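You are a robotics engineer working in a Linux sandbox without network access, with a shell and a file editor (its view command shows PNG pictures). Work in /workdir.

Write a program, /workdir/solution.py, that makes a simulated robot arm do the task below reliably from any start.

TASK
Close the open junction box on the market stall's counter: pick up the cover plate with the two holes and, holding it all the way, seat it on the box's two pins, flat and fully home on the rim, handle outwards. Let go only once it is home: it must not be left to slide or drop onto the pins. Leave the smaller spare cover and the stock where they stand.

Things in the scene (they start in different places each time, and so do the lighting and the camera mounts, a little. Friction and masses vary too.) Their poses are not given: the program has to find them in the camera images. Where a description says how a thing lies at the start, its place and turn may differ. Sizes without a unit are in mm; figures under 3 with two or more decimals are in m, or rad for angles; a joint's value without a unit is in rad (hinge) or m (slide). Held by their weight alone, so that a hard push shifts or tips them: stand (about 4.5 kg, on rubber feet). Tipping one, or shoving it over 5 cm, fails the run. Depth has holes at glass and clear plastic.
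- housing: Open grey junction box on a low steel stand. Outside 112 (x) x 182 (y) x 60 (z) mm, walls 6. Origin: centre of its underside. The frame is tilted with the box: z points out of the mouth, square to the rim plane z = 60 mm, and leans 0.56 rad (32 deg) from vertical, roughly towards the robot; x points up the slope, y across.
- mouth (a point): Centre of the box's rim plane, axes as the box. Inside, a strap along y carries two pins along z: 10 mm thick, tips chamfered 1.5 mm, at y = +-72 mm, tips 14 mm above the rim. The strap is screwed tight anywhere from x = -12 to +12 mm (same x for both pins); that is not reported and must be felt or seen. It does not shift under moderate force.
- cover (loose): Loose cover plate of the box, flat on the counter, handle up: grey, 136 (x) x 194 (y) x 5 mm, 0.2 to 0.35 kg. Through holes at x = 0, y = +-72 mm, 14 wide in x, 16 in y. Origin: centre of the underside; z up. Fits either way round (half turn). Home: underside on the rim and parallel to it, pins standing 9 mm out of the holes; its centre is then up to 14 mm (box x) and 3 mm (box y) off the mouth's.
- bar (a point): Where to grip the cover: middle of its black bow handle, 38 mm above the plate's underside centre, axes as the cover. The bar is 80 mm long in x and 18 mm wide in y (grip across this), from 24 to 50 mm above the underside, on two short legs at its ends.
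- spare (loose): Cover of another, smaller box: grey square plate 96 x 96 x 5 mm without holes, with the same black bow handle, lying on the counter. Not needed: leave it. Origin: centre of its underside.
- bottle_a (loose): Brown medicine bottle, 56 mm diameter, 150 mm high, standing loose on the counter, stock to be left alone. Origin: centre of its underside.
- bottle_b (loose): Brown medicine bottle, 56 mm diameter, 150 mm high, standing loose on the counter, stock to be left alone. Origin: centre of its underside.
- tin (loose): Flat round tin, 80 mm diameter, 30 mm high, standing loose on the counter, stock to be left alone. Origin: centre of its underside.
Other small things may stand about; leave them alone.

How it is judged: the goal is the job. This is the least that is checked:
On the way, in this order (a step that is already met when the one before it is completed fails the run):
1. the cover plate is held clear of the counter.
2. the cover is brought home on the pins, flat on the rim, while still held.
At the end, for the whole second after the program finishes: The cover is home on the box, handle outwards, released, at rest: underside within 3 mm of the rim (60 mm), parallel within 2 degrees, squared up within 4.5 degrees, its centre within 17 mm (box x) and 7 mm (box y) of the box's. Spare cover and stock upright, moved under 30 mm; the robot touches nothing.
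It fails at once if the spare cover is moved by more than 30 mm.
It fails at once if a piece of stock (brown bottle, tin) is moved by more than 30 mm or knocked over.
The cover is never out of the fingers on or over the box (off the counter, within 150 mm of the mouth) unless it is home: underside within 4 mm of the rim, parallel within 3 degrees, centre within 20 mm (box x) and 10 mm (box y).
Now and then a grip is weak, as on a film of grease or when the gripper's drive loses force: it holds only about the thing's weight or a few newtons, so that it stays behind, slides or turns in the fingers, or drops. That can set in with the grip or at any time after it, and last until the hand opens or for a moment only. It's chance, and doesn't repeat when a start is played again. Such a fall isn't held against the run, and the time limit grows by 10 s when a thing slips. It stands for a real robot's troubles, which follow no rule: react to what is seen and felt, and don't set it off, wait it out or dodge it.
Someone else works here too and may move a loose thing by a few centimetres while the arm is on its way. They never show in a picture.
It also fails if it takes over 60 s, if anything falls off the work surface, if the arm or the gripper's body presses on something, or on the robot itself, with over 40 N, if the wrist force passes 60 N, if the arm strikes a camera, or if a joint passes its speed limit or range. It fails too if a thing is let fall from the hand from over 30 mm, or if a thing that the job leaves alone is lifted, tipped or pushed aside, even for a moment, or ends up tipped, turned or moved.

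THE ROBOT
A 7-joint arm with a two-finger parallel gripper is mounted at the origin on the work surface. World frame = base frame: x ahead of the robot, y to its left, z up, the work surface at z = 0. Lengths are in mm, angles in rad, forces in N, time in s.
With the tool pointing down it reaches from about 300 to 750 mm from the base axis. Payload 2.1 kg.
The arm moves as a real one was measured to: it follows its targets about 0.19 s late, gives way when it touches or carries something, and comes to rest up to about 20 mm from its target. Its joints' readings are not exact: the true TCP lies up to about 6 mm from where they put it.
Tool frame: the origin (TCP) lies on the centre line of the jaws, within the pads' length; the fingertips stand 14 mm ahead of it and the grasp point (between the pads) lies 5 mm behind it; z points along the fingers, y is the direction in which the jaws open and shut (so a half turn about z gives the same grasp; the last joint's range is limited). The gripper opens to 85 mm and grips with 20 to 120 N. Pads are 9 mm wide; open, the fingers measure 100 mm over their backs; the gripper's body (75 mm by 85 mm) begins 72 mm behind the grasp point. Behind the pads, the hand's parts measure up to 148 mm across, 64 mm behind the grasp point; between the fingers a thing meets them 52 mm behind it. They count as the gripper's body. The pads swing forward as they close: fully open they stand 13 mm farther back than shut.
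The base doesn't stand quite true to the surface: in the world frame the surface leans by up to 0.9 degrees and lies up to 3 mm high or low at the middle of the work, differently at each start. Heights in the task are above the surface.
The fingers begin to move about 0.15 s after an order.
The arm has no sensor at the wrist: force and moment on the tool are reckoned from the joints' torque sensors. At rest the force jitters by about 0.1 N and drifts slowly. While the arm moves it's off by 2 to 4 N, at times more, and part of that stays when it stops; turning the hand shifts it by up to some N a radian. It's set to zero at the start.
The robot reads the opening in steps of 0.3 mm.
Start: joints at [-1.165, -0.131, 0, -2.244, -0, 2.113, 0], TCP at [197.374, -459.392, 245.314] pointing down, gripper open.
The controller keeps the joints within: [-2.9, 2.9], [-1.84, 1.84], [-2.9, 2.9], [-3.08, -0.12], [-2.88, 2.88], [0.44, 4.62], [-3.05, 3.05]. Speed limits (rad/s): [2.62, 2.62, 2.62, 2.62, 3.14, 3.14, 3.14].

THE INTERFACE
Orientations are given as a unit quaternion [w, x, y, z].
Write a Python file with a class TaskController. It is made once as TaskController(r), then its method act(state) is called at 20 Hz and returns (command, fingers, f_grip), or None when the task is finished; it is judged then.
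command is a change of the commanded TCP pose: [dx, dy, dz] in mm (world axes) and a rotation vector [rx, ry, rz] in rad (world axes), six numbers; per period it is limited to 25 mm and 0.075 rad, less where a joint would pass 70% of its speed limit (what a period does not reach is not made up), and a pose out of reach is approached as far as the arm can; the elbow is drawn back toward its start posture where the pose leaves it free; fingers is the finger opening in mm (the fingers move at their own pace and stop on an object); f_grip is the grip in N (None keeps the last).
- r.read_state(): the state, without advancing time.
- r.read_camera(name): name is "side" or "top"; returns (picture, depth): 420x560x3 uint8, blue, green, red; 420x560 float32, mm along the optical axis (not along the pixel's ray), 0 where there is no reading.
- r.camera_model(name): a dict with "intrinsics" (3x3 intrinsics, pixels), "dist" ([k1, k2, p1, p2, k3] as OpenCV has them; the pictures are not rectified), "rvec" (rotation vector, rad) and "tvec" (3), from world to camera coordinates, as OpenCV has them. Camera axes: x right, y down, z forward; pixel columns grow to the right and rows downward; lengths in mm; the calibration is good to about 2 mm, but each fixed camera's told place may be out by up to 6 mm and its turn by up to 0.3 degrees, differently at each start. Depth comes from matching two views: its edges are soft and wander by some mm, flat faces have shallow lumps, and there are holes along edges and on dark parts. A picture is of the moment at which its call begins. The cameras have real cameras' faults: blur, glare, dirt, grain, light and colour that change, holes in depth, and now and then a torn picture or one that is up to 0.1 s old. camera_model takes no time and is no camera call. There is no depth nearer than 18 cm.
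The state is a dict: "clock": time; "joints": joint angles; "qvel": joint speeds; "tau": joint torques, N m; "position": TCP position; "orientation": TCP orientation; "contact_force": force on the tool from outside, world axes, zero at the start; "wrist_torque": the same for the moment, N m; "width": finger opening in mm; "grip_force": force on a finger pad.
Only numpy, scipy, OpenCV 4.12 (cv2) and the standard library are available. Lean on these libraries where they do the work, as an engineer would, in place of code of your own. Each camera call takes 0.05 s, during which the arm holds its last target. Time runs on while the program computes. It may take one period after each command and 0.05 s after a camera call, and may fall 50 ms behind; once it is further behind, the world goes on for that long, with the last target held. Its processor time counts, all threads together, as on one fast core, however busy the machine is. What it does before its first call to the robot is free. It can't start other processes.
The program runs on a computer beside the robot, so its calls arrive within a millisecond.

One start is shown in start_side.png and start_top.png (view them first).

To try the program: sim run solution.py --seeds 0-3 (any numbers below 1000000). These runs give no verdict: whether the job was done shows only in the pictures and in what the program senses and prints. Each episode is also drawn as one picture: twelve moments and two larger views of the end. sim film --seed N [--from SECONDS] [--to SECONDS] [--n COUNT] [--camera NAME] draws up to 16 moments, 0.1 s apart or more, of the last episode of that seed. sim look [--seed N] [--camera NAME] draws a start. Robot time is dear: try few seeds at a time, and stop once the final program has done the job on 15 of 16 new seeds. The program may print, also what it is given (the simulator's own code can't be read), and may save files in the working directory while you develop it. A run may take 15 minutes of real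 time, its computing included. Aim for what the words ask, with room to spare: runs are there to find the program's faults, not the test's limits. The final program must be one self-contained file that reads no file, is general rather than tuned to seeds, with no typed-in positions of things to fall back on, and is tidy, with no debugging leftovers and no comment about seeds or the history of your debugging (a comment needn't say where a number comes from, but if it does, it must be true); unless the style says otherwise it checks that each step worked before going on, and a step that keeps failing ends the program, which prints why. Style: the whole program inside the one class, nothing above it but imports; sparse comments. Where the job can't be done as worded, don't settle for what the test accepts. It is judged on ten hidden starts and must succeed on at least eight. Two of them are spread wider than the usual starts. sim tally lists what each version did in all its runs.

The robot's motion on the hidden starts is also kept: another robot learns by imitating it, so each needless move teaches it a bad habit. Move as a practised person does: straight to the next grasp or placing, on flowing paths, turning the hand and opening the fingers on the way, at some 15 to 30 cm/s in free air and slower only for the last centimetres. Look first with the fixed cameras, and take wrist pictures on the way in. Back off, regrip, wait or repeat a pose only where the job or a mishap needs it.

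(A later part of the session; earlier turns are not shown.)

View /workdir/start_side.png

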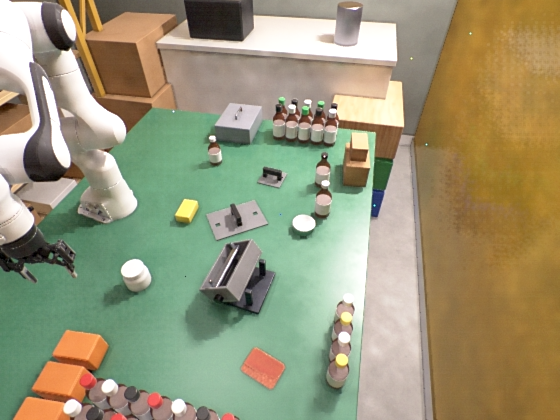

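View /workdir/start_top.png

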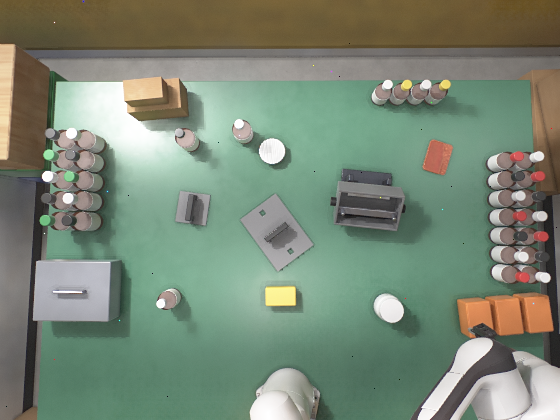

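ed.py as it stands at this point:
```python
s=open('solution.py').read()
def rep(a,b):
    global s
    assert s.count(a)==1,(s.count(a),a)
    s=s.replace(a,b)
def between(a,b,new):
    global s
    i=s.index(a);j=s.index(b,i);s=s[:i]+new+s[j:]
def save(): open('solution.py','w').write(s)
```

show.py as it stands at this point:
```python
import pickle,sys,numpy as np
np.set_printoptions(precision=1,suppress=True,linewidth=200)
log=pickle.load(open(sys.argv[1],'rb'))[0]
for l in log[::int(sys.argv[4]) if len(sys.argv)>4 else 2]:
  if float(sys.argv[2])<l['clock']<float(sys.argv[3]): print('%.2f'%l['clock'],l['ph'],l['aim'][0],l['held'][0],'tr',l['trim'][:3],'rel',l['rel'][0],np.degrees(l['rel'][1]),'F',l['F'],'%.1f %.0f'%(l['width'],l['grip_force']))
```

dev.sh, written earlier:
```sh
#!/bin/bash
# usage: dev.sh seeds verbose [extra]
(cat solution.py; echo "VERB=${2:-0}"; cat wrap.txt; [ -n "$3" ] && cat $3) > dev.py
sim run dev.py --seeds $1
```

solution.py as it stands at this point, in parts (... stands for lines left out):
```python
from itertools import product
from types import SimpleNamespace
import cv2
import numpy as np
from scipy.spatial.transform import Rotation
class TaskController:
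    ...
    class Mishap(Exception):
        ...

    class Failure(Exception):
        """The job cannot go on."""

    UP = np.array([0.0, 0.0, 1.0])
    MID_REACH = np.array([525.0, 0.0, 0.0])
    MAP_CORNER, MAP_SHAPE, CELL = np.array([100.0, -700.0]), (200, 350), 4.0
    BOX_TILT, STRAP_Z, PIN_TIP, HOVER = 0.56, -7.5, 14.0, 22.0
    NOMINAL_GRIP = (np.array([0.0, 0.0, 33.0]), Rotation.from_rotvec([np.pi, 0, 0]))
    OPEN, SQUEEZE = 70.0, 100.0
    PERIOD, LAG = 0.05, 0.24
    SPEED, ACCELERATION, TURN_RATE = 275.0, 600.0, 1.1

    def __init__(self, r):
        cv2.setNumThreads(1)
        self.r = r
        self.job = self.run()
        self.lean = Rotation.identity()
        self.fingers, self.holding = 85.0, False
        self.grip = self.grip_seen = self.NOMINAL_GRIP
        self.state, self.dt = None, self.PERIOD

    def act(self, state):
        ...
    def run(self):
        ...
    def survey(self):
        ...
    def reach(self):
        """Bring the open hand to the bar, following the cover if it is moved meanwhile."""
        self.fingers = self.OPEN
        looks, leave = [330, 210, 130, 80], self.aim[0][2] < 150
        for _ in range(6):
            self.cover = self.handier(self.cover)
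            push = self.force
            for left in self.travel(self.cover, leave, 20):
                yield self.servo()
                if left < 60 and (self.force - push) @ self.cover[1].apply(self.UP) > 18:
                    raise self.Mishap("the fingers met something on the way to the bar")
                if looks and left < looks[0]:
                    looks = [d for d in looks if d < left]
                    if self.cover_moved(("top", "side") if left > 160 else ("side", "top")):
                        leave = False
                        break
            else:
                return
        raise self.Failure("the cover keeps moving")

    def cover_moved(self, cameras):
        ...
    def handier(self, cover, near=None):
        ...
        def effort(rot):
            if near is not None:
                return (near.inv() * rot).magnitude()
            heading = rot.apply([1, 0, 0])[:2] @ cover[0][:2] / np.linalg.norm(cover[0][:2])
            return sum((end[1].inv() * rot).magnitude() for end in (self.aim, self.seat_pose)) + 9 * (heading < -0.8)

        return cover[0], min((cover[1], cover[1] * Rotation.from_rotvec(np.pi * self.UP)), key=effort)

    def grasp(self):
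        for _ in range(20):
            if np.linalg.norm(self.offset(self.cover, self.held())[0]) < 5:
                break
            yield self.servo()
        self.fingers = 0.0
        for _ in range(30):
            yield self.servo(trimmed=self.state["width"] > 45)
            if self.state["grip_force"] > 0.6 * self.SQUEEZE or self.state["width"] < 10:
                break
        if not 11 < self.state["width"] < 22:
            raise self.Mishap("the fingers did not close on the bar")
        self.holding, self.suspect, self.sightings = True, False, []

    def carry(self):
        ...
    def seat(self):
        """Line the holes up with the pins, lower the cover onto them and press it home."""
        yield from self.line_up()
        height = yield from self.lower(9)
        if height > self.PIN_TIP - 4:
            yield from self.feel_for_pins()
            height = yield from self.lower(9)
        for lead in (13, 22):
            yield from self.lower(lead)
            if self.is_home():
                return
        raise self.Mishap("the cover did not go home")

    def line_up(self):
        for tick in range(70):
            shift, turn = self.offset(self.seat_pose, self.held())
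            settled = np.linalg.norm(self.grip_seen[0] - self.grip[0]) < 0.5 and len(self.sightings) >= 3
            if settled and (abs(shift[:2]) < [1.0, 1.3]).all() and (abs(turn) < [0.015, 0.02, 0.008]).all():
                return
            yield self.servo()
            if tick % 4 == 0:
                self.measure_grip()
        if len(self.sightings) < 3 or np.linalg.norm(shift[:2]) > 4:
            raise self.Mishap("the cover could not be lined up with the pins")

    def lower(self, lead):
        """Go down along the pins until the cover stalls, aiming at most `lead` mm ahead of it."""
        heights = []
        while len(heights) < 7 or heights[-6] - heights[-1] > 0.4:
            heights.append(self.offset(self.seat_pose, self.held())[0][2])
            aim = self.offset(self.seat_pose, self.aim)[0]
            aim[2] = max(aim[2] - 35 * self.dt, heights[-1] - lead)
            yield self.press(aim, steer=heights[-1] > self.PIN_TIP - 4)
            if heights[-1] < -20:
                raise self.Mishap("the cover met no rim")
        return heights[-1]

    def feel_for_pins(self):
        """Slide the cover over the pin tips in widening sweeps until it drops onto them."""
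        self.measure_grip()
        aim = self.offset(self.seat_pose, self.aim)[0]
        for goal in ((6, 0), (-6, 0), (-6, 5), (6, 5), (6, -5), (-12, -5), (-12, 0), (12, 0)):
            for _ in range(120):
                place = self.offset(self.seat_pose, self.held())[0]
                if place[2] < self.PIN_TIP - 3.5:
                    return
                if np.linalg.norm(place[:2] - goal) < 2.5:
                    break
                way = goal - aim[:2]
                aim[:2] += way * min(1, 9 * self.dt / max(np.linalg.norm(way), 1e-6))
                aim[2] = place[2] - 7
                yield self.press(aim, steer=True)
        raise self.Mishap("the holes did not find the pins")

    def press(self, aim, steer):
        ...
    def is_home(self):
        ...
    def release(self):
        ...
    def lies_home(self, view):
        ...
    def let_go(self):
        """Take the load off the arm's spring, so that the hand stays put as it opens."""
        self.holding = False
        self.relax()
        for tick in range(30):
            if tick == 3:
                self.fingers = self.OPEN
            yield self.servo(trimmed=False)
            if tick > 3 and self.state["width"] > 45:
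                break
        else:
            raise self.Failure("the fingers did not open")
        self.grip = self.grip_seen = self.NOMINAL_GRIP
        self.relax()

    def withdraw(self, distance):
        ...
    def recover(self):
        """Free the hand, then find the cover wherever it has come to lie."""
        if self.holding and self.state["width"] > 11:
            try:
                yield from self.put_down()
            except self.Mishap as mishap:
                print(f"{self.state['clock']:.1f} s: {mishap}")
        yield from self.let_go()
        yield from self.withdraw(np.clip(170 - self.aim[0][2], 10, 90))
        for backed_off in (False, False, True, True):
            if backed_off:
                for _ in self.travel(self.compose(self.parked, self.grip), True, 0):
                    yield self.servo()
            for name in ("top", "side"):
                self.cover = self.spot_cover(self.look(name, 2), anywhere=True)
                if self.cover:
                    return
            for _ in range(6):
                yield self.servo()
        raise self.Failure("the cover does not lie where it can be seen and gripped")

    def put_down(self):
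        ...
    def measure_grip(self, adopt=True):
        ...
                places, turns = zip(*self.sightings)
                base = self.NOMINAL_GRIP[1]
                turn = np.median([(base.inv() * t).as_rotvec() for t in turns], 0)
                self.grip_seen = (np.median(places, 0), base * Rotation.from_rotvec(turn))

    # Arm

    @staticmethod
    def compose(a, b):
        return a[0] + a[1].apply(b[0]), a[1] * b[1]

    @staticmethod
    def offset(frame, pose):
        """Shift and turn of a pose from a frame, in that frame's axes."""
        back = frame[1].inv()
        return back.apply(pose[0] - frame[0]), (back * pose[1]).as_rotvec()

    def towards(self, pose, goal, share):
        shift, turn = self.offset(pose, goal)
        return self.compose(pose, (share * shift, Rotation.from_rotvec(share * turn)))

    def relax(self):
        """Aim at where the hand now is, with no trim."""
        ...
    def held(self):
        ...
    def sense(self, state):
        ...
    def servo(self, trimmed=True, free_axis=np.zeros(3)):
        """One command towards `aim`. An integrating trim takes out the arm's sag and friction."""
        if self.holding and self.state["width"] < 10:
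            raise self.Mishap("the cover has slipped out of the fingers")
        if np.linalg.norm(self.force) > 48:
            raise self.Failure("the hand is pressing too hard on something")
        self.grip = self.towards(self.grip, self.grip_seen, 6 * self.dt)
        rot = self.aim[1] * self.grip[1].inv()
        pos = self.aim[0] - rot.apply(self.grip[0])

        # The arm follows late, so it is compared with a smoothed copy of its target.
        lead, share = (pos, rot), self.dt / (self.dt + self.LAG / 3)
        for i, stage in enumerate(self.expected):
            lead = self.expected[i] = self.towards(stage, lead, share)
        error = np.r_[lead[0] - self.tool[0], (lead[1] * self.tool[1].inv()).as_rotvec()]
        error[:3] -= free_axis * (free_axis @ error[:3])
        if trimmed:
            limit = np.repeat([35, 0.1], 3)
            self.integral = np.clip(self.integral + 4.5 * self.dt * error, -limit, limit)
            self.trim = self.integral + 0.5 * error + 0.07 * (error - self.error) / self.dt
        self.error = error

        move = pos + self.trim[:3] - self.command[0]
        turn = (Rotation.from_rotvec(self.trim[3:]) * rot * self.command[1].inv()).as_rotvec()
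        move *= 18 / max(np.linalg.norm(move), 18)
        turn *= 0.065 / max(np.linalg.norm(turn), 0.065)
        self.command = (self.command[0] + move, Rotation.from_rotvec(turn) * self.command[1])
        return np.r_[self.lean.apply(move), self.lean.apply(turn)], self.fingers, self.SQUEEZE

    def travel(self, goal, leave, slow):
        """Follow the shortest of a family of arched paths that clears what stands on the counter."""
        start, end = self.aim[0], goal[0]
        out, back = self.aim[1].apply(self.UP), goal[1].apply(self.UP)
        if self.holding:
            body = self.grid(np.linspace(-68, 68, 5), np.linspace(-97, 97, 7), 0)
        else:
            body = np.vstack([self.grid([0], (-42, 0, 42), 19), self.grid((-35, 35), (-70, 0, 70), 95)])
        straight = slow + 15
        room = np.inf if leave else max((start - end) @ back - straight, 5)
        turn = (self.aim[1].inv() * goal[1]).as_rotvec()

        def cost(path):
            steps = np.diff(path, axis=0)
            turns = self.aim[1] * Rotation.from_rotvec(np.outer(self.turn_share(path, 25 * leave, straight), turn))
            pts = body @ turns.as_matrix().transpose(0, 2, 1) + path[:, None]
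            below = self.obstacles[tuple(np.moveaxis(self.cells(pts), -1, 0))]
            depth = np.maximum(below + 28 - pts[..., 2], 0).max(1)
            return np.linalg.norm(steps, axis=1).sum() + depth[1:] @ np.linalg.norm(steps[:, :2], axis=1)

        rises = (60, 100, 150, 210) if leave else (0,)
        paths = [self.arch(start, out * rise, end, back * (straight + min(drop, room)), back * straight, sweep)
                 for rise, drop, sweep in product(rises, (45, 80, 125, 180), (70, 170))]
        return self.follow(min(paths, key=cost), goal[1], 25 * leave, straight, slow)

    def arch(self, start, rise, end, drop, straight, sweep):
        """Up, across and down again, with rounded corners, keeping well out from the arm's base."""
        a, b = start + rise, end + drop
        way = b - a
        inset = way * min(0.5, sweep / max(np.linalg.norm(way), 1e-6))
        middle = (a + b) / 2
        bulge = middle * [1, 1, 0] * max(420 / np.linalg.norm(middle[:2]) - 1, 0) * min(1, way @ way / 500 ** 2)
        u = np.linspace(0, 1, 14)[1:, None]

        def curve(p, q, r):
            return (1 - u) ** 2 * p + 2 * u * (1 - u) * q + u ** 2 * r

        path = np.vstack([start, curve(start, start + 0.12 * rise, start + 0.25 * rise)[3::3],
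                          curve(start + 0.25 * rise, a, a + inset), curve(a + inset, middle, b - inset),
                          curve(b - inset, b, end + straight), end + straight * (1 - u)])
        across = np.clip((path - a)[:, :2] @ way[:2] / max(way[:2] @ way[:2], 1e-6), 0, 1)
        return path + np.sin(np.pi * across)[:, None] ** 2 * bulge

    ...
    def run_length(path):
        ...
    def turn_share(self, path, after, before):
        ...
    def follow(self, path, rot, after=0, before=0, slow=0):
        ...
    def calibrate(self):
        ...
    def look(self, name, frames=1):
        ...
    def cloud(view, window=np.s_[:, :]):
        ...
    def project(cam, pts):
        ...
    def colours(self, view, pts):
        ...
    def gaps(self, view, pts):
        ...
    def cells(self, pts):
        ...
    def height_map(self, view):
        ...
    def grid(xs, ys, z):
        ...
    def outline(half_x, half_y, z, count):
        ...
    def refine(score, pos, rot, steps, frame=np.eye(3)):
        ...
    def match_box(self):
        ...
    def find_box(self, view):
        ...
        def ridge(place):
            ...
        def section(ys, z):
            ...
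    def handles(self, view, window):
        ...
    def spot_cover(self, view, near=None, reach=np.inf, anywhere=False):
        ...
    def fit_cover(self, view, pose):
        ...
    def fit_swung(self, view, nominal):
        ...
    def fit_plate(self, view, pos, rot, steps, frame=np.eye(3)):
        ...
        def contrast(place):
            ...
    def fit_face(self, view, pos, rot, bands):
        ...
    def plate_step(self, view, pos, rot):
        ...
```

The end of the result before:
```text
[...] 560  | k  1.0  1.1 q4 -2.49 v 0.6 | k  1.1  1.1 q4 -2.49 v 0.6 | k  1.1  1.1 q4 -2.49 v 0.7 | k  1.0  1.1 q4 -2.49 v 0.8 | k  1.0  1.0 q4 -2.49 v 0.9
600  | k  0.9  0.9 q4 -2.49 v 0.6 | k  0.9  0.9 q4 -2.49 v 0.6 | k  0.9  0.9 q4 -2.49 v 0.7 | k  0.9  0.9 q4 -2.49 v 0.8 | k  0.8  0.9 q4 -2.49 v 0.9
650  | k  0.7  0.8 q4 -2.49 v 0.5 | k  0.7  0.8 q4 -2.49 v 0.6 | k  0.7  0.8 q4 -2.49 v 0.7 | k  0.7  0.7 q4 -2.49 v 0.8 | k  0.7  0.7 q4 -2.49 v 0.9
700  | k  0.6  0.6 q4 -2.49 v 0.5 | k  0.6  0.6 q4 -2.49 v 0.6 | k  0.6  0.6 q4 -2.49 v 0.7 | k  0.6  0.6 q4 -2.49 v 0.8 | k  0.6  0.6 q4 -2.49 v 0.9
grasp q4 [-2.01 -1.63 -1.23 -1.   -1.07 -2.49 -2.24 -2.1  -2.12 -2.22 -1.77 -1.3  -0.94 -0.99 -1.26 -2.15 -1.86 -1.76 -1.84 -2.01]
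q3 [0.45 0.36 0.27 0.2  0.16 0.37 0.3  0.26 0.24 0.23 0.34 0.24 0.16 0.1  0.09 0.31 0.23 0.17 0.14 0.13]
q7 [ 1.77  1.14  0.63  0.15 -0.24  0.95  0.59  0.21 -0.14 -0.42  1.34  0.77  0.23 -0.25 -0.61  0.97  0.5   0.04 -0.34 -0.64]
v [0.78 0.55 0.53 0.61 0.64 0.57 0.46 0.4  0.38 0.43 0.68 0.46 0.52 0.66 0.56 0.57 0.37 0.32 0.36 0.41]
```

```bash
cd /workdir; python3 - <<'E'
import ed
from ed import *
rep("    NOMINAL_GRIP = (np.array([0.0, 0.0, 33.0]), Rotation.from_rotvec([np.pi, 0, 0]))\n","")
rep("STRAP_Z, PIN_TIP, HOVER = 0.56, -7.5","STRAP_Z, PIN_TIP, HOVER = 0.56, -9.0")
rep("        self.grip = self.grip_seen = self.NOMINAL_GRIP\n        self.state","        self.grip = self.grip_seen = self.nominal = self.slanted_grip(0)\n        self.state")
rep("        self.grip = self.grip_seen = self.NOMINAL_GRIP\n        self.relax()","        self.grip = self.grip_seen = self.nominal\n        self.relax()")
ed.s=ed.s.replace("self.NOMINAL_GRIP","self.nominal")
rep('''        for _ in range(6):
            self.cover = self.handier(self.cover)
''','''        for _ in range(6):
            self.cover = self.handier(self.cover)
            self.choose_grip()
''')
rep("    def grasp(self):",'''    def slanted_grip(self, slant):
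        """The cover's pose in the tool frame when the hand leans towards the cover's +x on the bar."""
        rot = Rotation.from_euler("YX", [slant, np.pi]).inv()
        return -rot.apply(38 * self.UP) - 5 * self.UP, rot

    def choose_grip(self):
        """Grip at a slant, as far as reach and room allow: square to a near box, the arm would be
        folded onto itself and close to a singular posture."""
        wanted = np.interp(np.linalg.norm(self.seat_pose[0][:2]), [430, 560, 660], [0.42, 0.25, 0.14])
        for slant in wanted * np.linspace(1, 0, 6):
            grip = self.slanted_grip(slant)
            pos, rot = self.tool_pose(self.cover, grip)
            hand = rot.apply(self.HAND[3:]) + pos
            if self.stretch(pos, rot) < 700 and (hand[:, 2] > self.obstacles[tuple(self.cells(hand).T)]).all():
                break
        self.aim = self.compose(self.tool_pose(self.aim, self.grip), grip)
        self.grip = self.grip_seen = self.nominal = grip

    def stretch(self, pos, rot):
        """Distance from the arm's shoulder to its wrist."""
        axis = rot.apply(self.UP)
        span = pos - 284 * axis - 333 * self.UP
        along = span @ axis
        return np.hypot(along, np.linalg.norm(span - along * axis) - 88)

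    def grasp(self):''')
rep("    OPEN, SQUEEZE","""    HAND = np.array([[0, y, 14] for y in (-42, 0, 42)]
                    + [[x, y, -69] for x in (-20, 20) for y in (-74, 74)]
                    + [[x, y, z] for x in (-38, 38) for y in (-35, 35) for z in (-77, -130)], float)
    OPEN, SQUEEZE""")
rep("""        rot = self.aim[1] * self.grip[1].inv()
        pos = self.aim[0] - rot.apply(self.grip[0])
""","        pos, rot = self.tool_pose(self.aim, self.grip)\n")
rep("    def towards(self",'''    @staticmethod
    def tool_pose(cover, grip):
        rot = cover[1] * grip[1].inv()
        return cover[0] - rot.apply(grip[0]), rot

    def towards(self''')
between("            body = np.vstack([self.grid([0]","        straight =","            body = self.grip[1].inv().apply(self.HAND - self.grip[0])\n")
rep("max(420 / np.linalg.norm(middle[:2]) - 1, 0) * min(1, way @ way / 500 ** 2)","max(radius / np.linalg.norm(middle[:2]) - 1, 0)")
rep("        middle = (a + b) / 2\n","        middle = (a + b) / 2\n        radius = min(np.linalg.norm(a[:2]), np.linalg.norm(b[:2]), 500 if self.holding else 400)\n")
rep("np.sin(np.pi * across)[:, None] ** 2 * bulge","np.outer(4 * across * (1 - across), bulge)")
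between("        height = yield from self.lower(9)\n        if height","    def line_up",'''        unloaded = self.force
        if (yield from self.lower(unloaded, 12)) > self.PIN_TIP - 4:
            yield from self.feel_for_pins()
            yield from self.lower(unloaded, 12)
        if not self.is_home():
            yield from self.lower(unloaded, 24)
            if not self.is_home():
                raise self.Mishap("the cover did not go home")

''')
between("    def lower(self","    def feel_for",'''    def lower(self, unloaded, effort):
        """Go down along the pins until the cover stalls or is pressed with `effort` N; gives its height."""
        heights, normal = [], self.seat_pose[1].apply(self.UP)
        while len(heights) < 8 or heights[-6] - heights[-1] > 0.4:
            heights.append(self.offset(self.seat_pose, self.held())[0][2])
            entered = heights[-1] < self.PIN_TIP - 4
            if (self.force - unloaded) @ normal > effort and len(heights) > 2 and heights[-3] - heights[-1] < 0.5:
                break
            if heights[-1] < -25:
                raise self.Mishap("the cover met no rim")
            aim = self.offset(self.seat_pose, self.aim)[0]
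            aim[2] = max(aim[2] - 35 * self.dt, heights[-1] - (effort + 2 if entered else 11))
            yield self.press(aim, steer=not entered)
        return heights[-1]

''')
save()
E
sed -i 's/s.NOMINAL_GRIP/s.nominal/; s/if o is None and hasattr(s,.aim.):/if hasattr(s,"aim") and len(s.log)%20==0 and o is not None: pickle.dump((s.log,),open("logs\/%d_%d.pk"%tuple(s.seat_pose[0][:2]),"wb"))\n        if o is None and hasattr(s,"aim"):/' wrap.txt
python3 - <<'E'
s=open('/workdir/wrap.txt').read()
s=s.replace("print(f)\n","print(f,'slant %.0f'%np.degrees(np.arccos(-s.nominal[1].as_matrix()[2,2])),'q4min %.2f q3max %.2f'%(min(l['joints'][3] for l in s.log),max(abs(l['joints'][2]) for l in s.log)),'fits',s.nf)\n").replace("s.log=[];","s.log=[];s.nf='';").replace("            f=lambda","            s.nf+='x' if o is None else '.'\n            f=lambda")
open('/workdir/wrap.txt','w').write(s)
E
./dev.sh 2-5 0
```

```text
seed 2: ran (14.45 s, 0.15 s of it while the program computed)
  peaks (forces smoothed over 0.04 s; joint_speed as a share of its limit): {'wrist_N': 14.97, 'joint_speed': 0.29}; upsets: ['cover was moved 19 mm at 3.4 s']
  printed:
    0.00 reach [ 201.8 -464.   218. ] err [-1.2 -1.8  0.3] w 85.3 g 0
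       moved 3.55 [16.6 -9.2  0. ] dist [ -10.1 -119.2   97.7]
    4.70 grasp [484.3 316.9   8. ] err [ 2.9 -2.7  8. ] w 69.9 g 0
    5.50 carry [482.9 321.3   0.9] err [ 1.5  1.6 -1.4] w 14.6 g 99
    10.15 seat/line_up [ 0.3  2.2 26.5] [ 0.4 -0.  -0. ] F [-2.2 -0.9 -4.3] w 14.6
    10.55 seat/lower [ 0.7 -1.1 21.2] [0.  0.  0.1] F [-1.9 -1.2 -3.4] w 14.6
    11.55 release/let_go [ 0.8 -0.1  1.7] [ 0.2 -0.2  0. ] F [-3.6 -0.7 11.8] w 14.6
    12.15 release/withdraw [ 4.8 -6.4  4. ] [-0.1 -0.1  0.7] F [ 0.9 -0.1 -0.5] w 50.5
    The cover is home.
    13.10  [ 1.1 -2.5 82.2] [ 0.2 -0.5  0.6] F [ 0.8 -0.3 -0.6] w 69.9
    logs/411_-388.pk slant 14 q4min -2.67 q3max 0.51 fits ................
seed 3: ran (13.43 s, 0.13 s of it while the program computed)
  peaks (forces smoothed over 0.04 s; joint_speed as a share of its limit): {'wrist_N': 15.0, 'joint_speed': 0.35}; upsets: ['cover was moved 25 mm at 3.0 s']
  printed:
    0.00 reach [ 205.9 -471.6  217.6] err [-1.  -1.9  0.3] w 85.3 g 0
       moved 3.33 [-12.4  21.4   0. ] dist [ -53.  -186.6  112.1]
    4.83 grasp [518.1 365.    8.9] err [ 2.  -3.3  8.9] w 69.9 g 0
    5.53 carry [517.  368.3   1.4] err [ 0.9 -0.  -0.8] w 14.3 g 99
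    9.58 seat/lower [-0.7  0.4 27.9] [-0.   0.2  0.1] F [-4.  -0.5 -3.5] w 14.3
    10.53 release/let_go [1.2 1.3 0.8] [ 0.2 -0.  -0.2] F [-7.5 -0.5 12. ] w 14.6
    11.13 release/withdraw [-7.5 -2.   2.3] [ 0.1 -0.4  0.1] F [-2.3 -0.6 -0.6] w 50.5
    The cover is home.
    12.08  [-10.3   1.8  79.4] [ 0.4 -1.4  0. ] F [-2.3 -1.6 -1.9] w 69.9
    logs/391_-209.pk slant 23 q4min -2.89 q3max 0.45 fits xxxx..........
seed 4: ran (13.93 s, 0.13 s of it while the program computed)
  peaks (forces smoothed over 0.04 s; joint_speed as a share of its limit): {'wrist_N': 11.67, 'joint_speed': 0.3}
  printed:
    0.00 reach [ 197.9 -466.3  206.4] err [-1.1 -1.9  0.3] w 85.3 g 0
    4.98 grasp [491.4 419.4   5.8] err [ 4.6 -4.5  5.8] w 69.9 g 0
    5.73 carry [488.1 425.8   1.7] err [ 1.3  1.9 -0.5] w 15.0 g 99
    9.88 seat/line_up [-1.1  0.6 25. ] [-0.1  0.1  0. ] F [ 1.5  1.3 -2.9] w 15.0
    9.93 seat/lower [-0.7  0.5 23.3] [-0.1  0.1  0.1] F [ 0.6  2.1 -2.3] w 15.0
    11.03 release/let_go [0.5 0.3 1.7] [ 0.1 -0.  -0.1] F [-2.4  0.8  9.7] w 15.0
    11.63 release/withdraw [-0.7  1.3  0.2] [0.5 0.1 0.3] F [ 0.7  1.9 -0.6] w 50.8
    The cover is home.
    12.58  [-5.1 -1.1 78.1] [ 0.7 -0.   0.2] F [ 0.1  1.7 -0.9] w 69.9
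    logs/536_-205.pk slant 13 q4min -2.62 q3max 0.51 fits xx............
seed 5: ran (22.93 s, 0.13 s of it while the program computed)
  peaks (forces smoothed over 0.04 s; joint_speed as a share of its limit): {'wrist_N': 16.81, 'joint_speed': 0.3}
  printed:
    0.00 reach [ 199.8 -462.1  217.1] err [-1.2 -1.8  0.5] w 85.3 g 0
    3.83 grasp [547.6  41.1   7.7] err [ 0.8 -3.2  7.7] w 69.9 g 0
    4.58 carry [548.1  43.5   0.8] err [ 1.4 -0.8 -1.4] w 14.6 g 99
    7.93 seat/line_up [-2.   0.1 24.8] [-0.1  0.3 -0. ] F [-3.  -2.2 -1.8] w 14.6
    7.98 seat/lower [-0.9  0.4 23.2] [-0.   0.2  0. ] F [-2.3 -1.1 -2.7] w 14.6
    8.68 seat/feel_for_pins [ 2.8 -0.2 12.6] [-0.1 -0.3 -0.2] F [-1.8  1.6 11.5] w 14.6
    19.73 seat/lower [7.4 2.  9.3] [0.1 0.  0.3] F [0.8 0.2 0.1] w 14.6
    20.03 release/let_go [ 6.6 -2.5  2.6] [0.2 0.1 0.2] F [-4.9 -0.3  9.8] w 14.6
    20.63 release/withdraw [ 5.8 -5.2  3.4] [0.6 0.4 0.2] F [ 0.4 -2.7 -0.4] w 50.5
    The cover is home.
    21.58  [ 1.9 -3.8 81.3] [0.6 0.3 0.4] F [-0.8 -1.6 -0.4] w 69.9
    logs/483_-353.pk slant 12 q4min -2.59 q3max 0.38 fits xx............
seed 2 drawn, picture: /workdir/pics/film_24_2.png
seed 3 drawn, picture: /workdir/pics/film_24_3.png
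seed 4 drawn, picture: /workdir/pics/film_24_4.png
seed 5 drawn, picture: /workdir/pics/film_24_5.png
4 run
```

```bash
cd /workdir; cat > ov.py <<'E'
import pickle,sys,numpy as np,cv2
from types import SimpleNamespace as NS
from solution import *
np.set_printoptions(precision=1,suppress=True,linewidth=200)
log,shots,cams,seat=pickle.load(open(sys.argv[1],'rb'));c=TaskController(None);c.cams=cams;ims=[]
t0,t1=float(sys.argv[2]),float(sys.argv[3])
sel=[s for s in shots[1:] if t0<=s[0]<=t1];sel=[sel[i] for i in np.unique(np.linspace(0,len(sel)-1,7).astype(int))]
for k,(t,name,ph,im,dep,tool,grip) in enumerate(shots[:1]+sel):
    v=NS(cam=cams[name],image=im.astype(np.float32),depth=dep.astype(np.float32))
    guess=c.compose(tool,grip) if k else seat;f=c.fit_cover(v,guess) if k else None
    u0,v0=c.project(v.cam,guess[0])[0][0].astype(int)-48;u0=max(u0,0);v0=max(v0,0);S=5
    o=cv2.resize(im[v0:v0+96,u0:u0+96],(96*S,96*S),interpolation=cv2.INTER_CUBIC)
    def dr(P,pose,col):
        for p in c.project(v.cam,pose[1].apply(P)+pose[0])[0]: cv2.circle(o,tuple(int(round(x)) for x in (p-[u0,v0]+.5)*S-.5),1,col,-1)
    dr(np.array([[0,72,14],[0,-72,14.]]),seat,(0,0,255))
    if f: dr(np.vstack([c.outline(68,97,5,8)[0]]+[c.outline(7,8,5,2)[0]+[0,y,0] for y in(-72,72)]),f,(0,255,255));a=c.offset(seat,f);b=c.offset(guess,f);print(t,ph,a[0],np.degrees(a[1]),'vs held',b[0],np.degrees(b[1]))
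    cv2.putText(o,'%.1f %s'%(t,ph),(5,20),0,.6,(255,0,255),2);ims.append(o)
ims+=[ims[0]*0]*(8-len(ims));cv2.imwrite('a.png',np.vstack([np.hstack(ims[:4]),np.hstack(ims[4:])]))
E
python3 ov.py logs/483_-353.pk 7 30; python3 show.py logs/483_-353.pk 7.9 8.9 1;python3 show.py logs/483_-353.pk 8.9 20.3 5
```

View /workdir/a.png

```text
7.0833 carry [-0.8  9.5 74. ] [-0.1  0.2  0.5] vs held [1.  1.4 0.3] [-0.3 -0.1  0.4]
7.3333 carry [-3.8  1.  45.2] [-0.1  0.8 -0.7] vs held [ 0.6 -0.  -0.1] [ 0.2  0.1 -0.9]
7.5833 carry [ 4.7  5.5 42. ] [-0.2  0.4  0. ] vs held [ 0.4 -0.   0.3] [-0.5  0.5  0. ]
7.8333 carry [-1.5  0.7 31.4] [-0.6  0.3  0. ] vs held [0.6 0.4 1.9] [-0.4  0.1 -0. ]
7.9833 seat/line_up [-1.3  0.4 22.8] [ 0.1 -0.3  0. ] vs held [-0.4 -0.  -0.4] [ 0.2 -0.5  0. ]
8.6833 seat/lower [-4.2 -1.2 13. ] [-1.2  2.9 -2.4] vs held [-7.  -1.   0.3] [-1.2  3.3 -2.2]
7.93 seat/line_up [ 472.6 -348.3  113.9] [ 469.7 -346.8  115.2] tr [ 8.3 -7.  10.2] rel [-2.   0.1 24.8] [-0.1  0.3 -0. ] F [-3.  -2.2 -1.8] 14.6 99
7.98 seat/lower [ 473.4 -348.7  112.4] [ 471.4 -347.3  114.4] tr [ 9.2 -8.1  5. ] rel [-0.9  0.4 23.2] [-0.   0.2  0. ] F [-2.3 -1.1 -2.7] 14.6 99
8.08 seat/lower [ 475.1 -349.5  109.4] [ 473.9 -348.3  114.3] tr [ 6.5 -7.   6.4] rel [ 1.3  0.5 21.7] [-0.  -0.1  0.1] F [-1.5 -0.7 -1.6] 14.6 99
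8.13 seat/lower [ 475.9 -349.8  107.9] [ 474.3 -348.5  114.5] tr [ 6.7 -7.1  6.5] rel [ 1.8  0.5 21.7] [-0.  -0.1  0.1] F [-2.6 -0.3 -0.8] 14.6 99
8.18 seat/lower [ 476.8 -350.2  106.4] [ 474.4 -348.8  114.5] tr [ 6.8 -6.7  6.5] rel [ 2.   0.3 21.5] [-0.  -0.2  0.1] F [-1.7 -0.9 -0.1] 14.6 99
8.23 seat/lower [ 477.6 -350.6  105. ] [ 474.4 -348.9  113.7] tr [ 7.3 -7.1  6.9] rel [ 1.5  0.2 20.9] [ 0.  -0.2  0. ] F [-2.  -1.3 -1.1] 14.6 99
8.28 seat/lower [ 478.5 -351.   103.5] [ 474.2 -349.1  112.5] tr [ 8.  -7.   7.2] rel [ 0.8 -0.1 19.9] [ 0.  -0.1 -0. ] F [-2.6 -1.4 -1.7] 14.6 98
8.33 seat/lower [ 479.3 -351.4  102. ] [ 474.1 -349.4  110.9] tr [ 8.3 -7.   7.4] rel [ 0.  -0.4 18.5] [ 0.  -0.1 -0. ] F [-1.7 -0.8 -0.8] 16.0 52
8.38 seat/lower [ 480.1 -351.8  100.5] [ 474.6 -349.9  109.5] tr [ 8.  -6.6  7.2] rel [-0.2 -0.6 16.9] [-0.  -0.1 -0. ] F [-0.5 -1.6  0.3] 17.4 17
8.43 seat/lower [ 480.9 -352.2   99.2] [ 475.6 -350.4  108.7] tr [ 6.8 -6.2  6.4] rel [ 0.4 -0.6 15.6] [-0.1 -0.1  0. ] F [-0.9 -0.6  0.6] 17.4 14
8.48 seat/lower [ 481.5 -352.5   98.2] [ 477.  -350.8  108.2] tr [ 5.8 -6.2  5.8] rel [ 1.3 -0.4 14.5] [-0.1 -0.2 -0. ] F [-0.8 -0.1  0.2] 17.4 13
8.53 seat/lower [ 482.  -352.7   97.2] [ 478.2 -351.2  107.6] tr [ 5.3 -5.8  5.4] rel [ 2.1 -0.3 13.3] [-0.1 -0.3 -0. ] F [-0.3 -0.7  1. ] 17.7 13
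8.58 seat/lower [ 482.3 -352.8   96.7] [ 479.  -351.5  107.5] tr [ 4.9 -5.6  5.1] rel [ 2.7 -0.2 12.7] [-0.1 -0.3 -0.1] F [-2.2  1.1  9.6] 14.6 102
8.63 seat/lower [ 482.3 -352.8   96.7] [ 479.1 -351.6  107.6] tr [ 5.  -5.2  5.1] rel [ 2.9 -0.2 12.8] [-0.1 -0.4 -0.2] F [-2.1  1.9 10.9] 14.6 102
8.68 seat/feel_for_pins [ 480.7 -352.1  100.3] [ 479.1 -351.6  107.4] tr [ 4.8 -5.3  5. ] rel [ 2.8 -0.2 12.6] [-0.1 -0.3 -0.2] F [-1.8  1.6 11.5] 14.6 102
8.78 seat/feel_for_pins [ 481.5 -352.5  100.7] [ 479.2 -351.6  107.2] tr [ 4.2 -4.9  4.6] rel [ 2.7 -0.2 12.4] [-0.1 -0.2 -0.3] F [-1.8  1.1 12.2] 14.6 102
8.83 seat/feel_for_pins [ 481.9 -352.7  100.8] [ 479.2 -351.6  107.2] tr [ 4.  -4.7  4.4] rel [ 2.7 -0.2 12.4] [-0.1 -0.2 -0.3] F [-1.7  1.3 12.4] 14.6 102
8.88 seat/feel_for_pins [ 482.2 -352.8  101.1] [ 479.2 -351.6  107.3] tr [ 3.7 -4.5  4.1] rel [ 2.8 -0.2 12.5] [-0.1 -0.2 -0.3] F [-2.1  1.1 10.8] 14.6 102
9.08 seat/feel_for_pins [ 483.6 -353.5  102. ] [ 479.3 -351.6  107.4] tr [ 3.6 -4.4  4.1] rel [ 2.9 -0.2 12.5] [-0.1 -0.2 -0.3] F [-2.3  1.  10.8] 14.6 102
9.33 seat/feel_for_pins [ 485.1 -354.1  103.1] [ 479.6 -351.8  107.6] tr [ 4.6 -4.6  4.7] rel [ 3.3 -0.2 12.6] [-0.1 -0.3 -0.4] F [-2.6  1.  11.9] 14.6 102
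9.58 seat/feel_for_pins [ 483.5 -353.4  102.4] [ 480.4 -352.7  108.7] tr [ 4.8 -3.8  4.6] rel [ 4.9 -0.7 12.9] [-0.1 -0.3  0.2] F [-2.7 -1.2  6.4] 14.6 101
9.83 seat/feel_for_pins [ 481.8 -352.6  101.2] [ 480.3 -352.7  108.6] tr [ 4.6 -3.   4.3] rel [ 4.7 -0.7 12.9] [-0.  -0.2  0.4] F [-1.8 -0.1  7.2] 14.6 101
10.08 seat/feel_for_pins [ 480.1 -351.8  100. ] [ 480.2 -352.6  108.5] tr [ 2.4 -1.1  2.5] rel [ 4.6 -0.7 12.8] [ 0.  -0.2  0.4] F [-1.2 -0.2  7.3] 14.6 102
10.33 seat/feel_for_pins [ 478.4 -351.    98.7] [ 480.1 -352.5  108.3] tr [-1.2  1.5 -0.3] rel [ 4.3 -0.6 12.8] [ 0.1 -0.2  0.2] F [ 0.4 -0.1  7.4] 14.6 102
10.58 seat/feel_for_pins [ 476.8 -350.2   97.4] [ 479.5 -352.1  107.7] tr [-6.1  4.6 -3.9] rel [ 3.5 -0.5 12.6] [ 0.1 -0.1  0.2] F [2.3 0.2 8.8] 14.6 102
10.83 seat/feel_for_pins [ 475.8 -349.8   96.9] [ 477.6 -351.3  106.6] tr [-10.5   7.4  -7.1] rel [ 1.1 -0.6 12.7] [ 0.1 -0.2  0.1] F [ 4.8  0.5 10.3] 14.6 102
11.08 seat/feel_for_pins [ 475.8 -349.8   96.9] [ 476.7 -350.8  105.9] tr [-15.2  10.2 -10.5] rel [-0.1 -0.6 12.7] [-0.2 -0.4 -0.1] F [ 6.9 -0.5  7.9] 14.6 102
11.33 seat/feel_for_pins [ 475.8 -349.8   96.9] [ 476.  -350.4  105.4] tr [-18.9  12.3 -13.2] rel [-1.1 -0.5 12.7] [-0.2 -0.5 -0.2] F [ 8.4 -0.4  6.1] 14.6 102
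11.58 seat/feel_for_pins [ 475.8 -349.8   96.9] [ 475.6 -350.1  105.1] tr [-22.3  14.2 -15.6] rel [-1.7 -0.4 12.7] [-0.2 -0.4 -0.3] F [9.1 0.3 5.7] 14.6 103
11.83 seat/feel_for_pins [ 475.8 -349.8   96.8] [ 475.2 -349.8  104.7] tr [-25.2  15.8 -17.7] rel [-2.3 -0.3 12.7] [-0.2 -0.4 -0.3] F [ 9.3 -0.2  6.3] 14.6 103
12.08 seat/feel_for_pins [ 475.8 -349.8   96.8] [ 474.8 -349.6  104.5] tr [-27.7  17.1 -19.5] rel [-2.7 -0.2 12.7] [-0.1 -0.4 -0.3] F [10.2 -0.2  5.4] 14.6 103
12.33 seat/feel_for_pins [ 475.8 -349.8   96.8] [ 474.6 -349.4  104.3] tr [-30.1  18.4 -21.1] rel [-3.1 -0.2 12.7] [-0.1 -0.4 -0.3] F [10.7 -0.8  5.6] 14.6 103
12.58 seat/feel_for_pins [ 475.8 -349.8   96.8] [ 474.4 -349.3  104.1] tr [-32.   19.5 -22.5] rel [-3.4 -0.1 12.6] [-0.1 -0.3 -0.4] F [11.4 -0.9  5.4] 14.6 104
12.83 seat/feel_for_pins [ 476.4 -348.6   96.8] [ 474.3 -349.2  104. ] tr [-33.8  20.7 -23.9] rel [-3.6 -0.1 12.6] [-0.1 -0.3 -0.2] F [12.  -1.1  6.1] 14.6 104
13.08 seat/feel_for_pins [ 477.4 -346.5   96.8] [ 474.2 -349.1  103.9] tr [-34.7  23.5 -25.1] rel [-3.7 -0.  12.6] [-0.1 -0.3  0. ] F [12.9 -2.1  5.2] 14.6 104
13.33 seat/feel_for_pins [ 478.  -345.3   96.8] [ 474.  -348.6  103.6] tr [-34.6  27.5 -26.1] rel [-4.2  0.3 12.6] [-0.1 -0.2 -0. ] F [14.  -4.6  3.8] 14.6 105
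13.58 seat/feel_for_pins [ 478.  -345.3   96.7] [ 473.8 -348.1  103.4] tr [-33.8  31.8 -26.8] rel [-4.7  0.6 12.6] [-0.2 -0.1 -0.2] F [13.6 -6.7  3.1] 14.6 105
13.83 seat/feel_for_pins [ 478.  -345.3   96.7] [ 473.6 -347.6  103.1] tr [-32.7  35.8 -27.3] rel [-5.1  1.  12.5] [-0.2 -0.1 -0.2] F [14.1 -7.9  2.3] 14.6 106
14.08 seat/feel_for_pins [ 478.1 -345.3   96.6] [ 474.  -346.5  102.8] tr [-32.   36.1 -27.6] rel [-5.4  2.1 12.3] [-0.2 -0.1 -0.3] F [15.  -9.3  3.7] 14.6 106
14.33 seat/feel_for_pins [ 478.1 -345.3   96.5] [ 474.  -346.5  102.8] tr [-31.1  36.3 -27.9] rel [-5.4  2.2 12.3] [-0.2 -0.1 -0.3] F [14.5 -9.1  3.7] 14.6 106
14.58 seat/feel_for_pins [ 478.1 -345.3   96.5] [ 474.1 -346.4  102.8] tr [-30.4  36.2 -28.2] rel [-5.4  2.3 12.3] [-0.2 -0.1 -0.2] F [14.2 -9.3  3.8] 14.6 107
14.83 seat/feel_for_pins [ 478.1 -345.3   96.5] [ 474.1 -346.4  102.8] tr [-29.6  36.2 -28.6] rel [-5.4  2.3 12.3] [-0.2 -0.1 -0.2] F [14.2 -9.7  4.2] 14.6 107
15.08 seat/feel_for_pins [ 478.1 -345.3   96.5] [ 474.1 -346.3  102.8] tr [-28.9  36.2 -28.9] rel [-5.4  2.4 12.3] [-0.2 -0.1 -0.2] F [14.  -9.6  4.3] 14.6 107
15.33 seat/feel_for_pins [ 479.5 -346.    97.4] [ 474.5 -345.8  102.8] tr [-28.1  35.8 -28.9] rel [-5.3  3.1 12.2] [-0.1 -0.1 -0.1] F [13.1 -9.3  5. ] 14.6 107
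15.58 seat/feel_for_pins [ 481.2 -346.8   98.6] [ 474.7 -345.9  102.9] tr [-26.   35.5 -28.1] rel [-5.1  3.1 12.3] [-0.1 -0.1 -0. ] F [11.9 -8.8  4.3] 14.6 107
15.83 seat/feel_for_pins [ 482.9 -347.6   99.9] [ 476.3 -344.6  103.6] tr [-24.5  33.9 -27. ] rel [-3.9  4.9 12.4] [ 0.  -0.   0.4] F [10.9 -7.3  4.2] 14.6 106
16.08 seat/feel_for_pins [ 484.5 -348.4  101.3] [ 477.  -343.9  104.1] tr [-21.4  32.  -24.7] rel [-3.4  5.8 12.6] [0.2 0.3 0.5] F [ 9.  -7.9  4.9] 14.6 106
16.33 seat/feel_for_pins [ 486.2 -349.1  102.6] [ 477.2 -344.   104.4] tr [-17.1  29.2 -21.5] rel [-3.   5.8 12.7] [0.4 0.5 0.5] F [ 7.6 -8.1  4.1] 14.6 106
16.58 seat/feel_for_pins [ 487.1 -349.6  103.3] [ 477.6 -344.2  104.7] tr [-11.6  25.8 -17.5] rel [-2.4  5.8 12.8] [0.3 0.7 0.3] F [ 6.1 -7.4  4.4] 14.6 105
16.83 seat/feel_for_pins [ 487.1 -349.6  103.3] [ 478.  -344.5  105.1] tr [ -6.   22.4 -13.4] rel [-1.8  5.8 12.8] [0.3 0.8 0.2] F [ 3.9 -7.6  6.4] 14.6 104
17.08 seat/feel_for_pins [ 487.1 -349.5  103.4] [ 478.5 -344.8  105.6] tr [-0.6 19.3 -9.5] rel [-1.1  5.6 12.9] [0.2 0.7 0.2] F [ 1.6 -7.5  7. ] 14.6 104
17.33 seat/feel_for_pins [ 487.  -349.5  103.4] [ 479.1 -345.1  106. ] tr [ 4.1 16.5 -6.1] rel [-0.3  5.6 12.9] [0.2 0.7 0.2] F [-0.5 -6.2  7.2] 14.6 103
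17.58 seat/feel_for_pins [ 487.  -349.5  103.4] [ 479.7 -345.4  106.4] tr [ 8.2 13.9 -3.1] rel [ 0.5  5.6 12.9] [0.2 0.6 0.2] F [-2.5 -6.4  6.8] 14.6 103
17.83 seat/feel_for_pins [ 487.  -349.5  103.4] [ 480.1 -345.6  106.7] tr [11.9 11.6 -0.3] rel [ 1.   5.6 12.9] [0.2 0.6 0.2] F [-4.5 -6.6  6.5] 14.6 102
18.08 seat/feel_for_pins [ 487.  -349.5  103.4] [ 480.5 -345.9  107. ] tr [15.3  9.5  2.1] rel [ 1.6  5.5 12.9] [0.2 0.6 0.1] F [-5.2 -6.8  5.9] 14.6 102
18.33 seat/feel_for_pins [ 487.  -349.5  103.4] [ 480.9 -346.   107.3] tr [18.1  7.5  4.2] rel [ 2.1  5.6 12.9] [0.2 0.5 0.1] F [-6.1 -6.7  7. ] 14.6 102
18.58 seat/feel_for_pins [ 487.1 -349.6  103.4] [ 482.  -346.5  107.9] tr [19.6  6.2  5.4] rel [ 3.4  5.6 12.8] [0.2 0.4 0.1] F [-5.9 -6.1  7. ] 14.6 102
18.83 seat/feel_for_pins [ 486.2 -351.6  103.3] [ 483.  -347.1  108.5] tr [20.   4.4  6.2] rel [ 4.7  5.5 12.7] [0.2 0.3 0.1] F [-6.  -6.6  7.2] 14.6 102
19.08 seat/feel_for_pins [ 485.4 -353.7  103. ] [ 484.4 -348.2  109.2] tr [17.9  2.1  5.6] rel [ 6.6  5.1 12.4] [0.1 0.1 0.1] F [-5.1 -5.6  7.5] 14.6 102
19.33 seat/feel_for_pins [ 484.5 -355.8  102.8] [ 484.5 -348.6  109.1] tr [15.4 -2.2  5.3] rel [ 6.7  4.7 12.2] [0.1 0.1 0.1] F [-5.  -2.8  8.4] 14.6 101
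19.58 seat/feel_for_pins [ 483.6 -357.9  102.7] [ 484.3 -349.1  109.1] tr [11.9 -8.   4.8] rel [ 6.8  4.2 12.1] [ 0.1  0.1 -0. ] F [-3.3  0.2  8.5] 14.6 101
19.83 seat/lower [ 486.3 -360.1   97.4] [ 485.5 -356.   103.6] tr [10.  -9.1  4.1] rel [ 7.3 -1.5  5.4] [0.1 0.  0.3] F [-1.5 -1.9 -1.3] 14.6 100
20.13 release/let_go [ 485.9 -357.3  100.9] [ 485.9 -357.3  101. ] tr [0. 0. 0.] rel [ 6.6 -2.5  2.6] [0.2 0.1 0.2] F [-5.1 -0.1  9.9] 14.6 101
```

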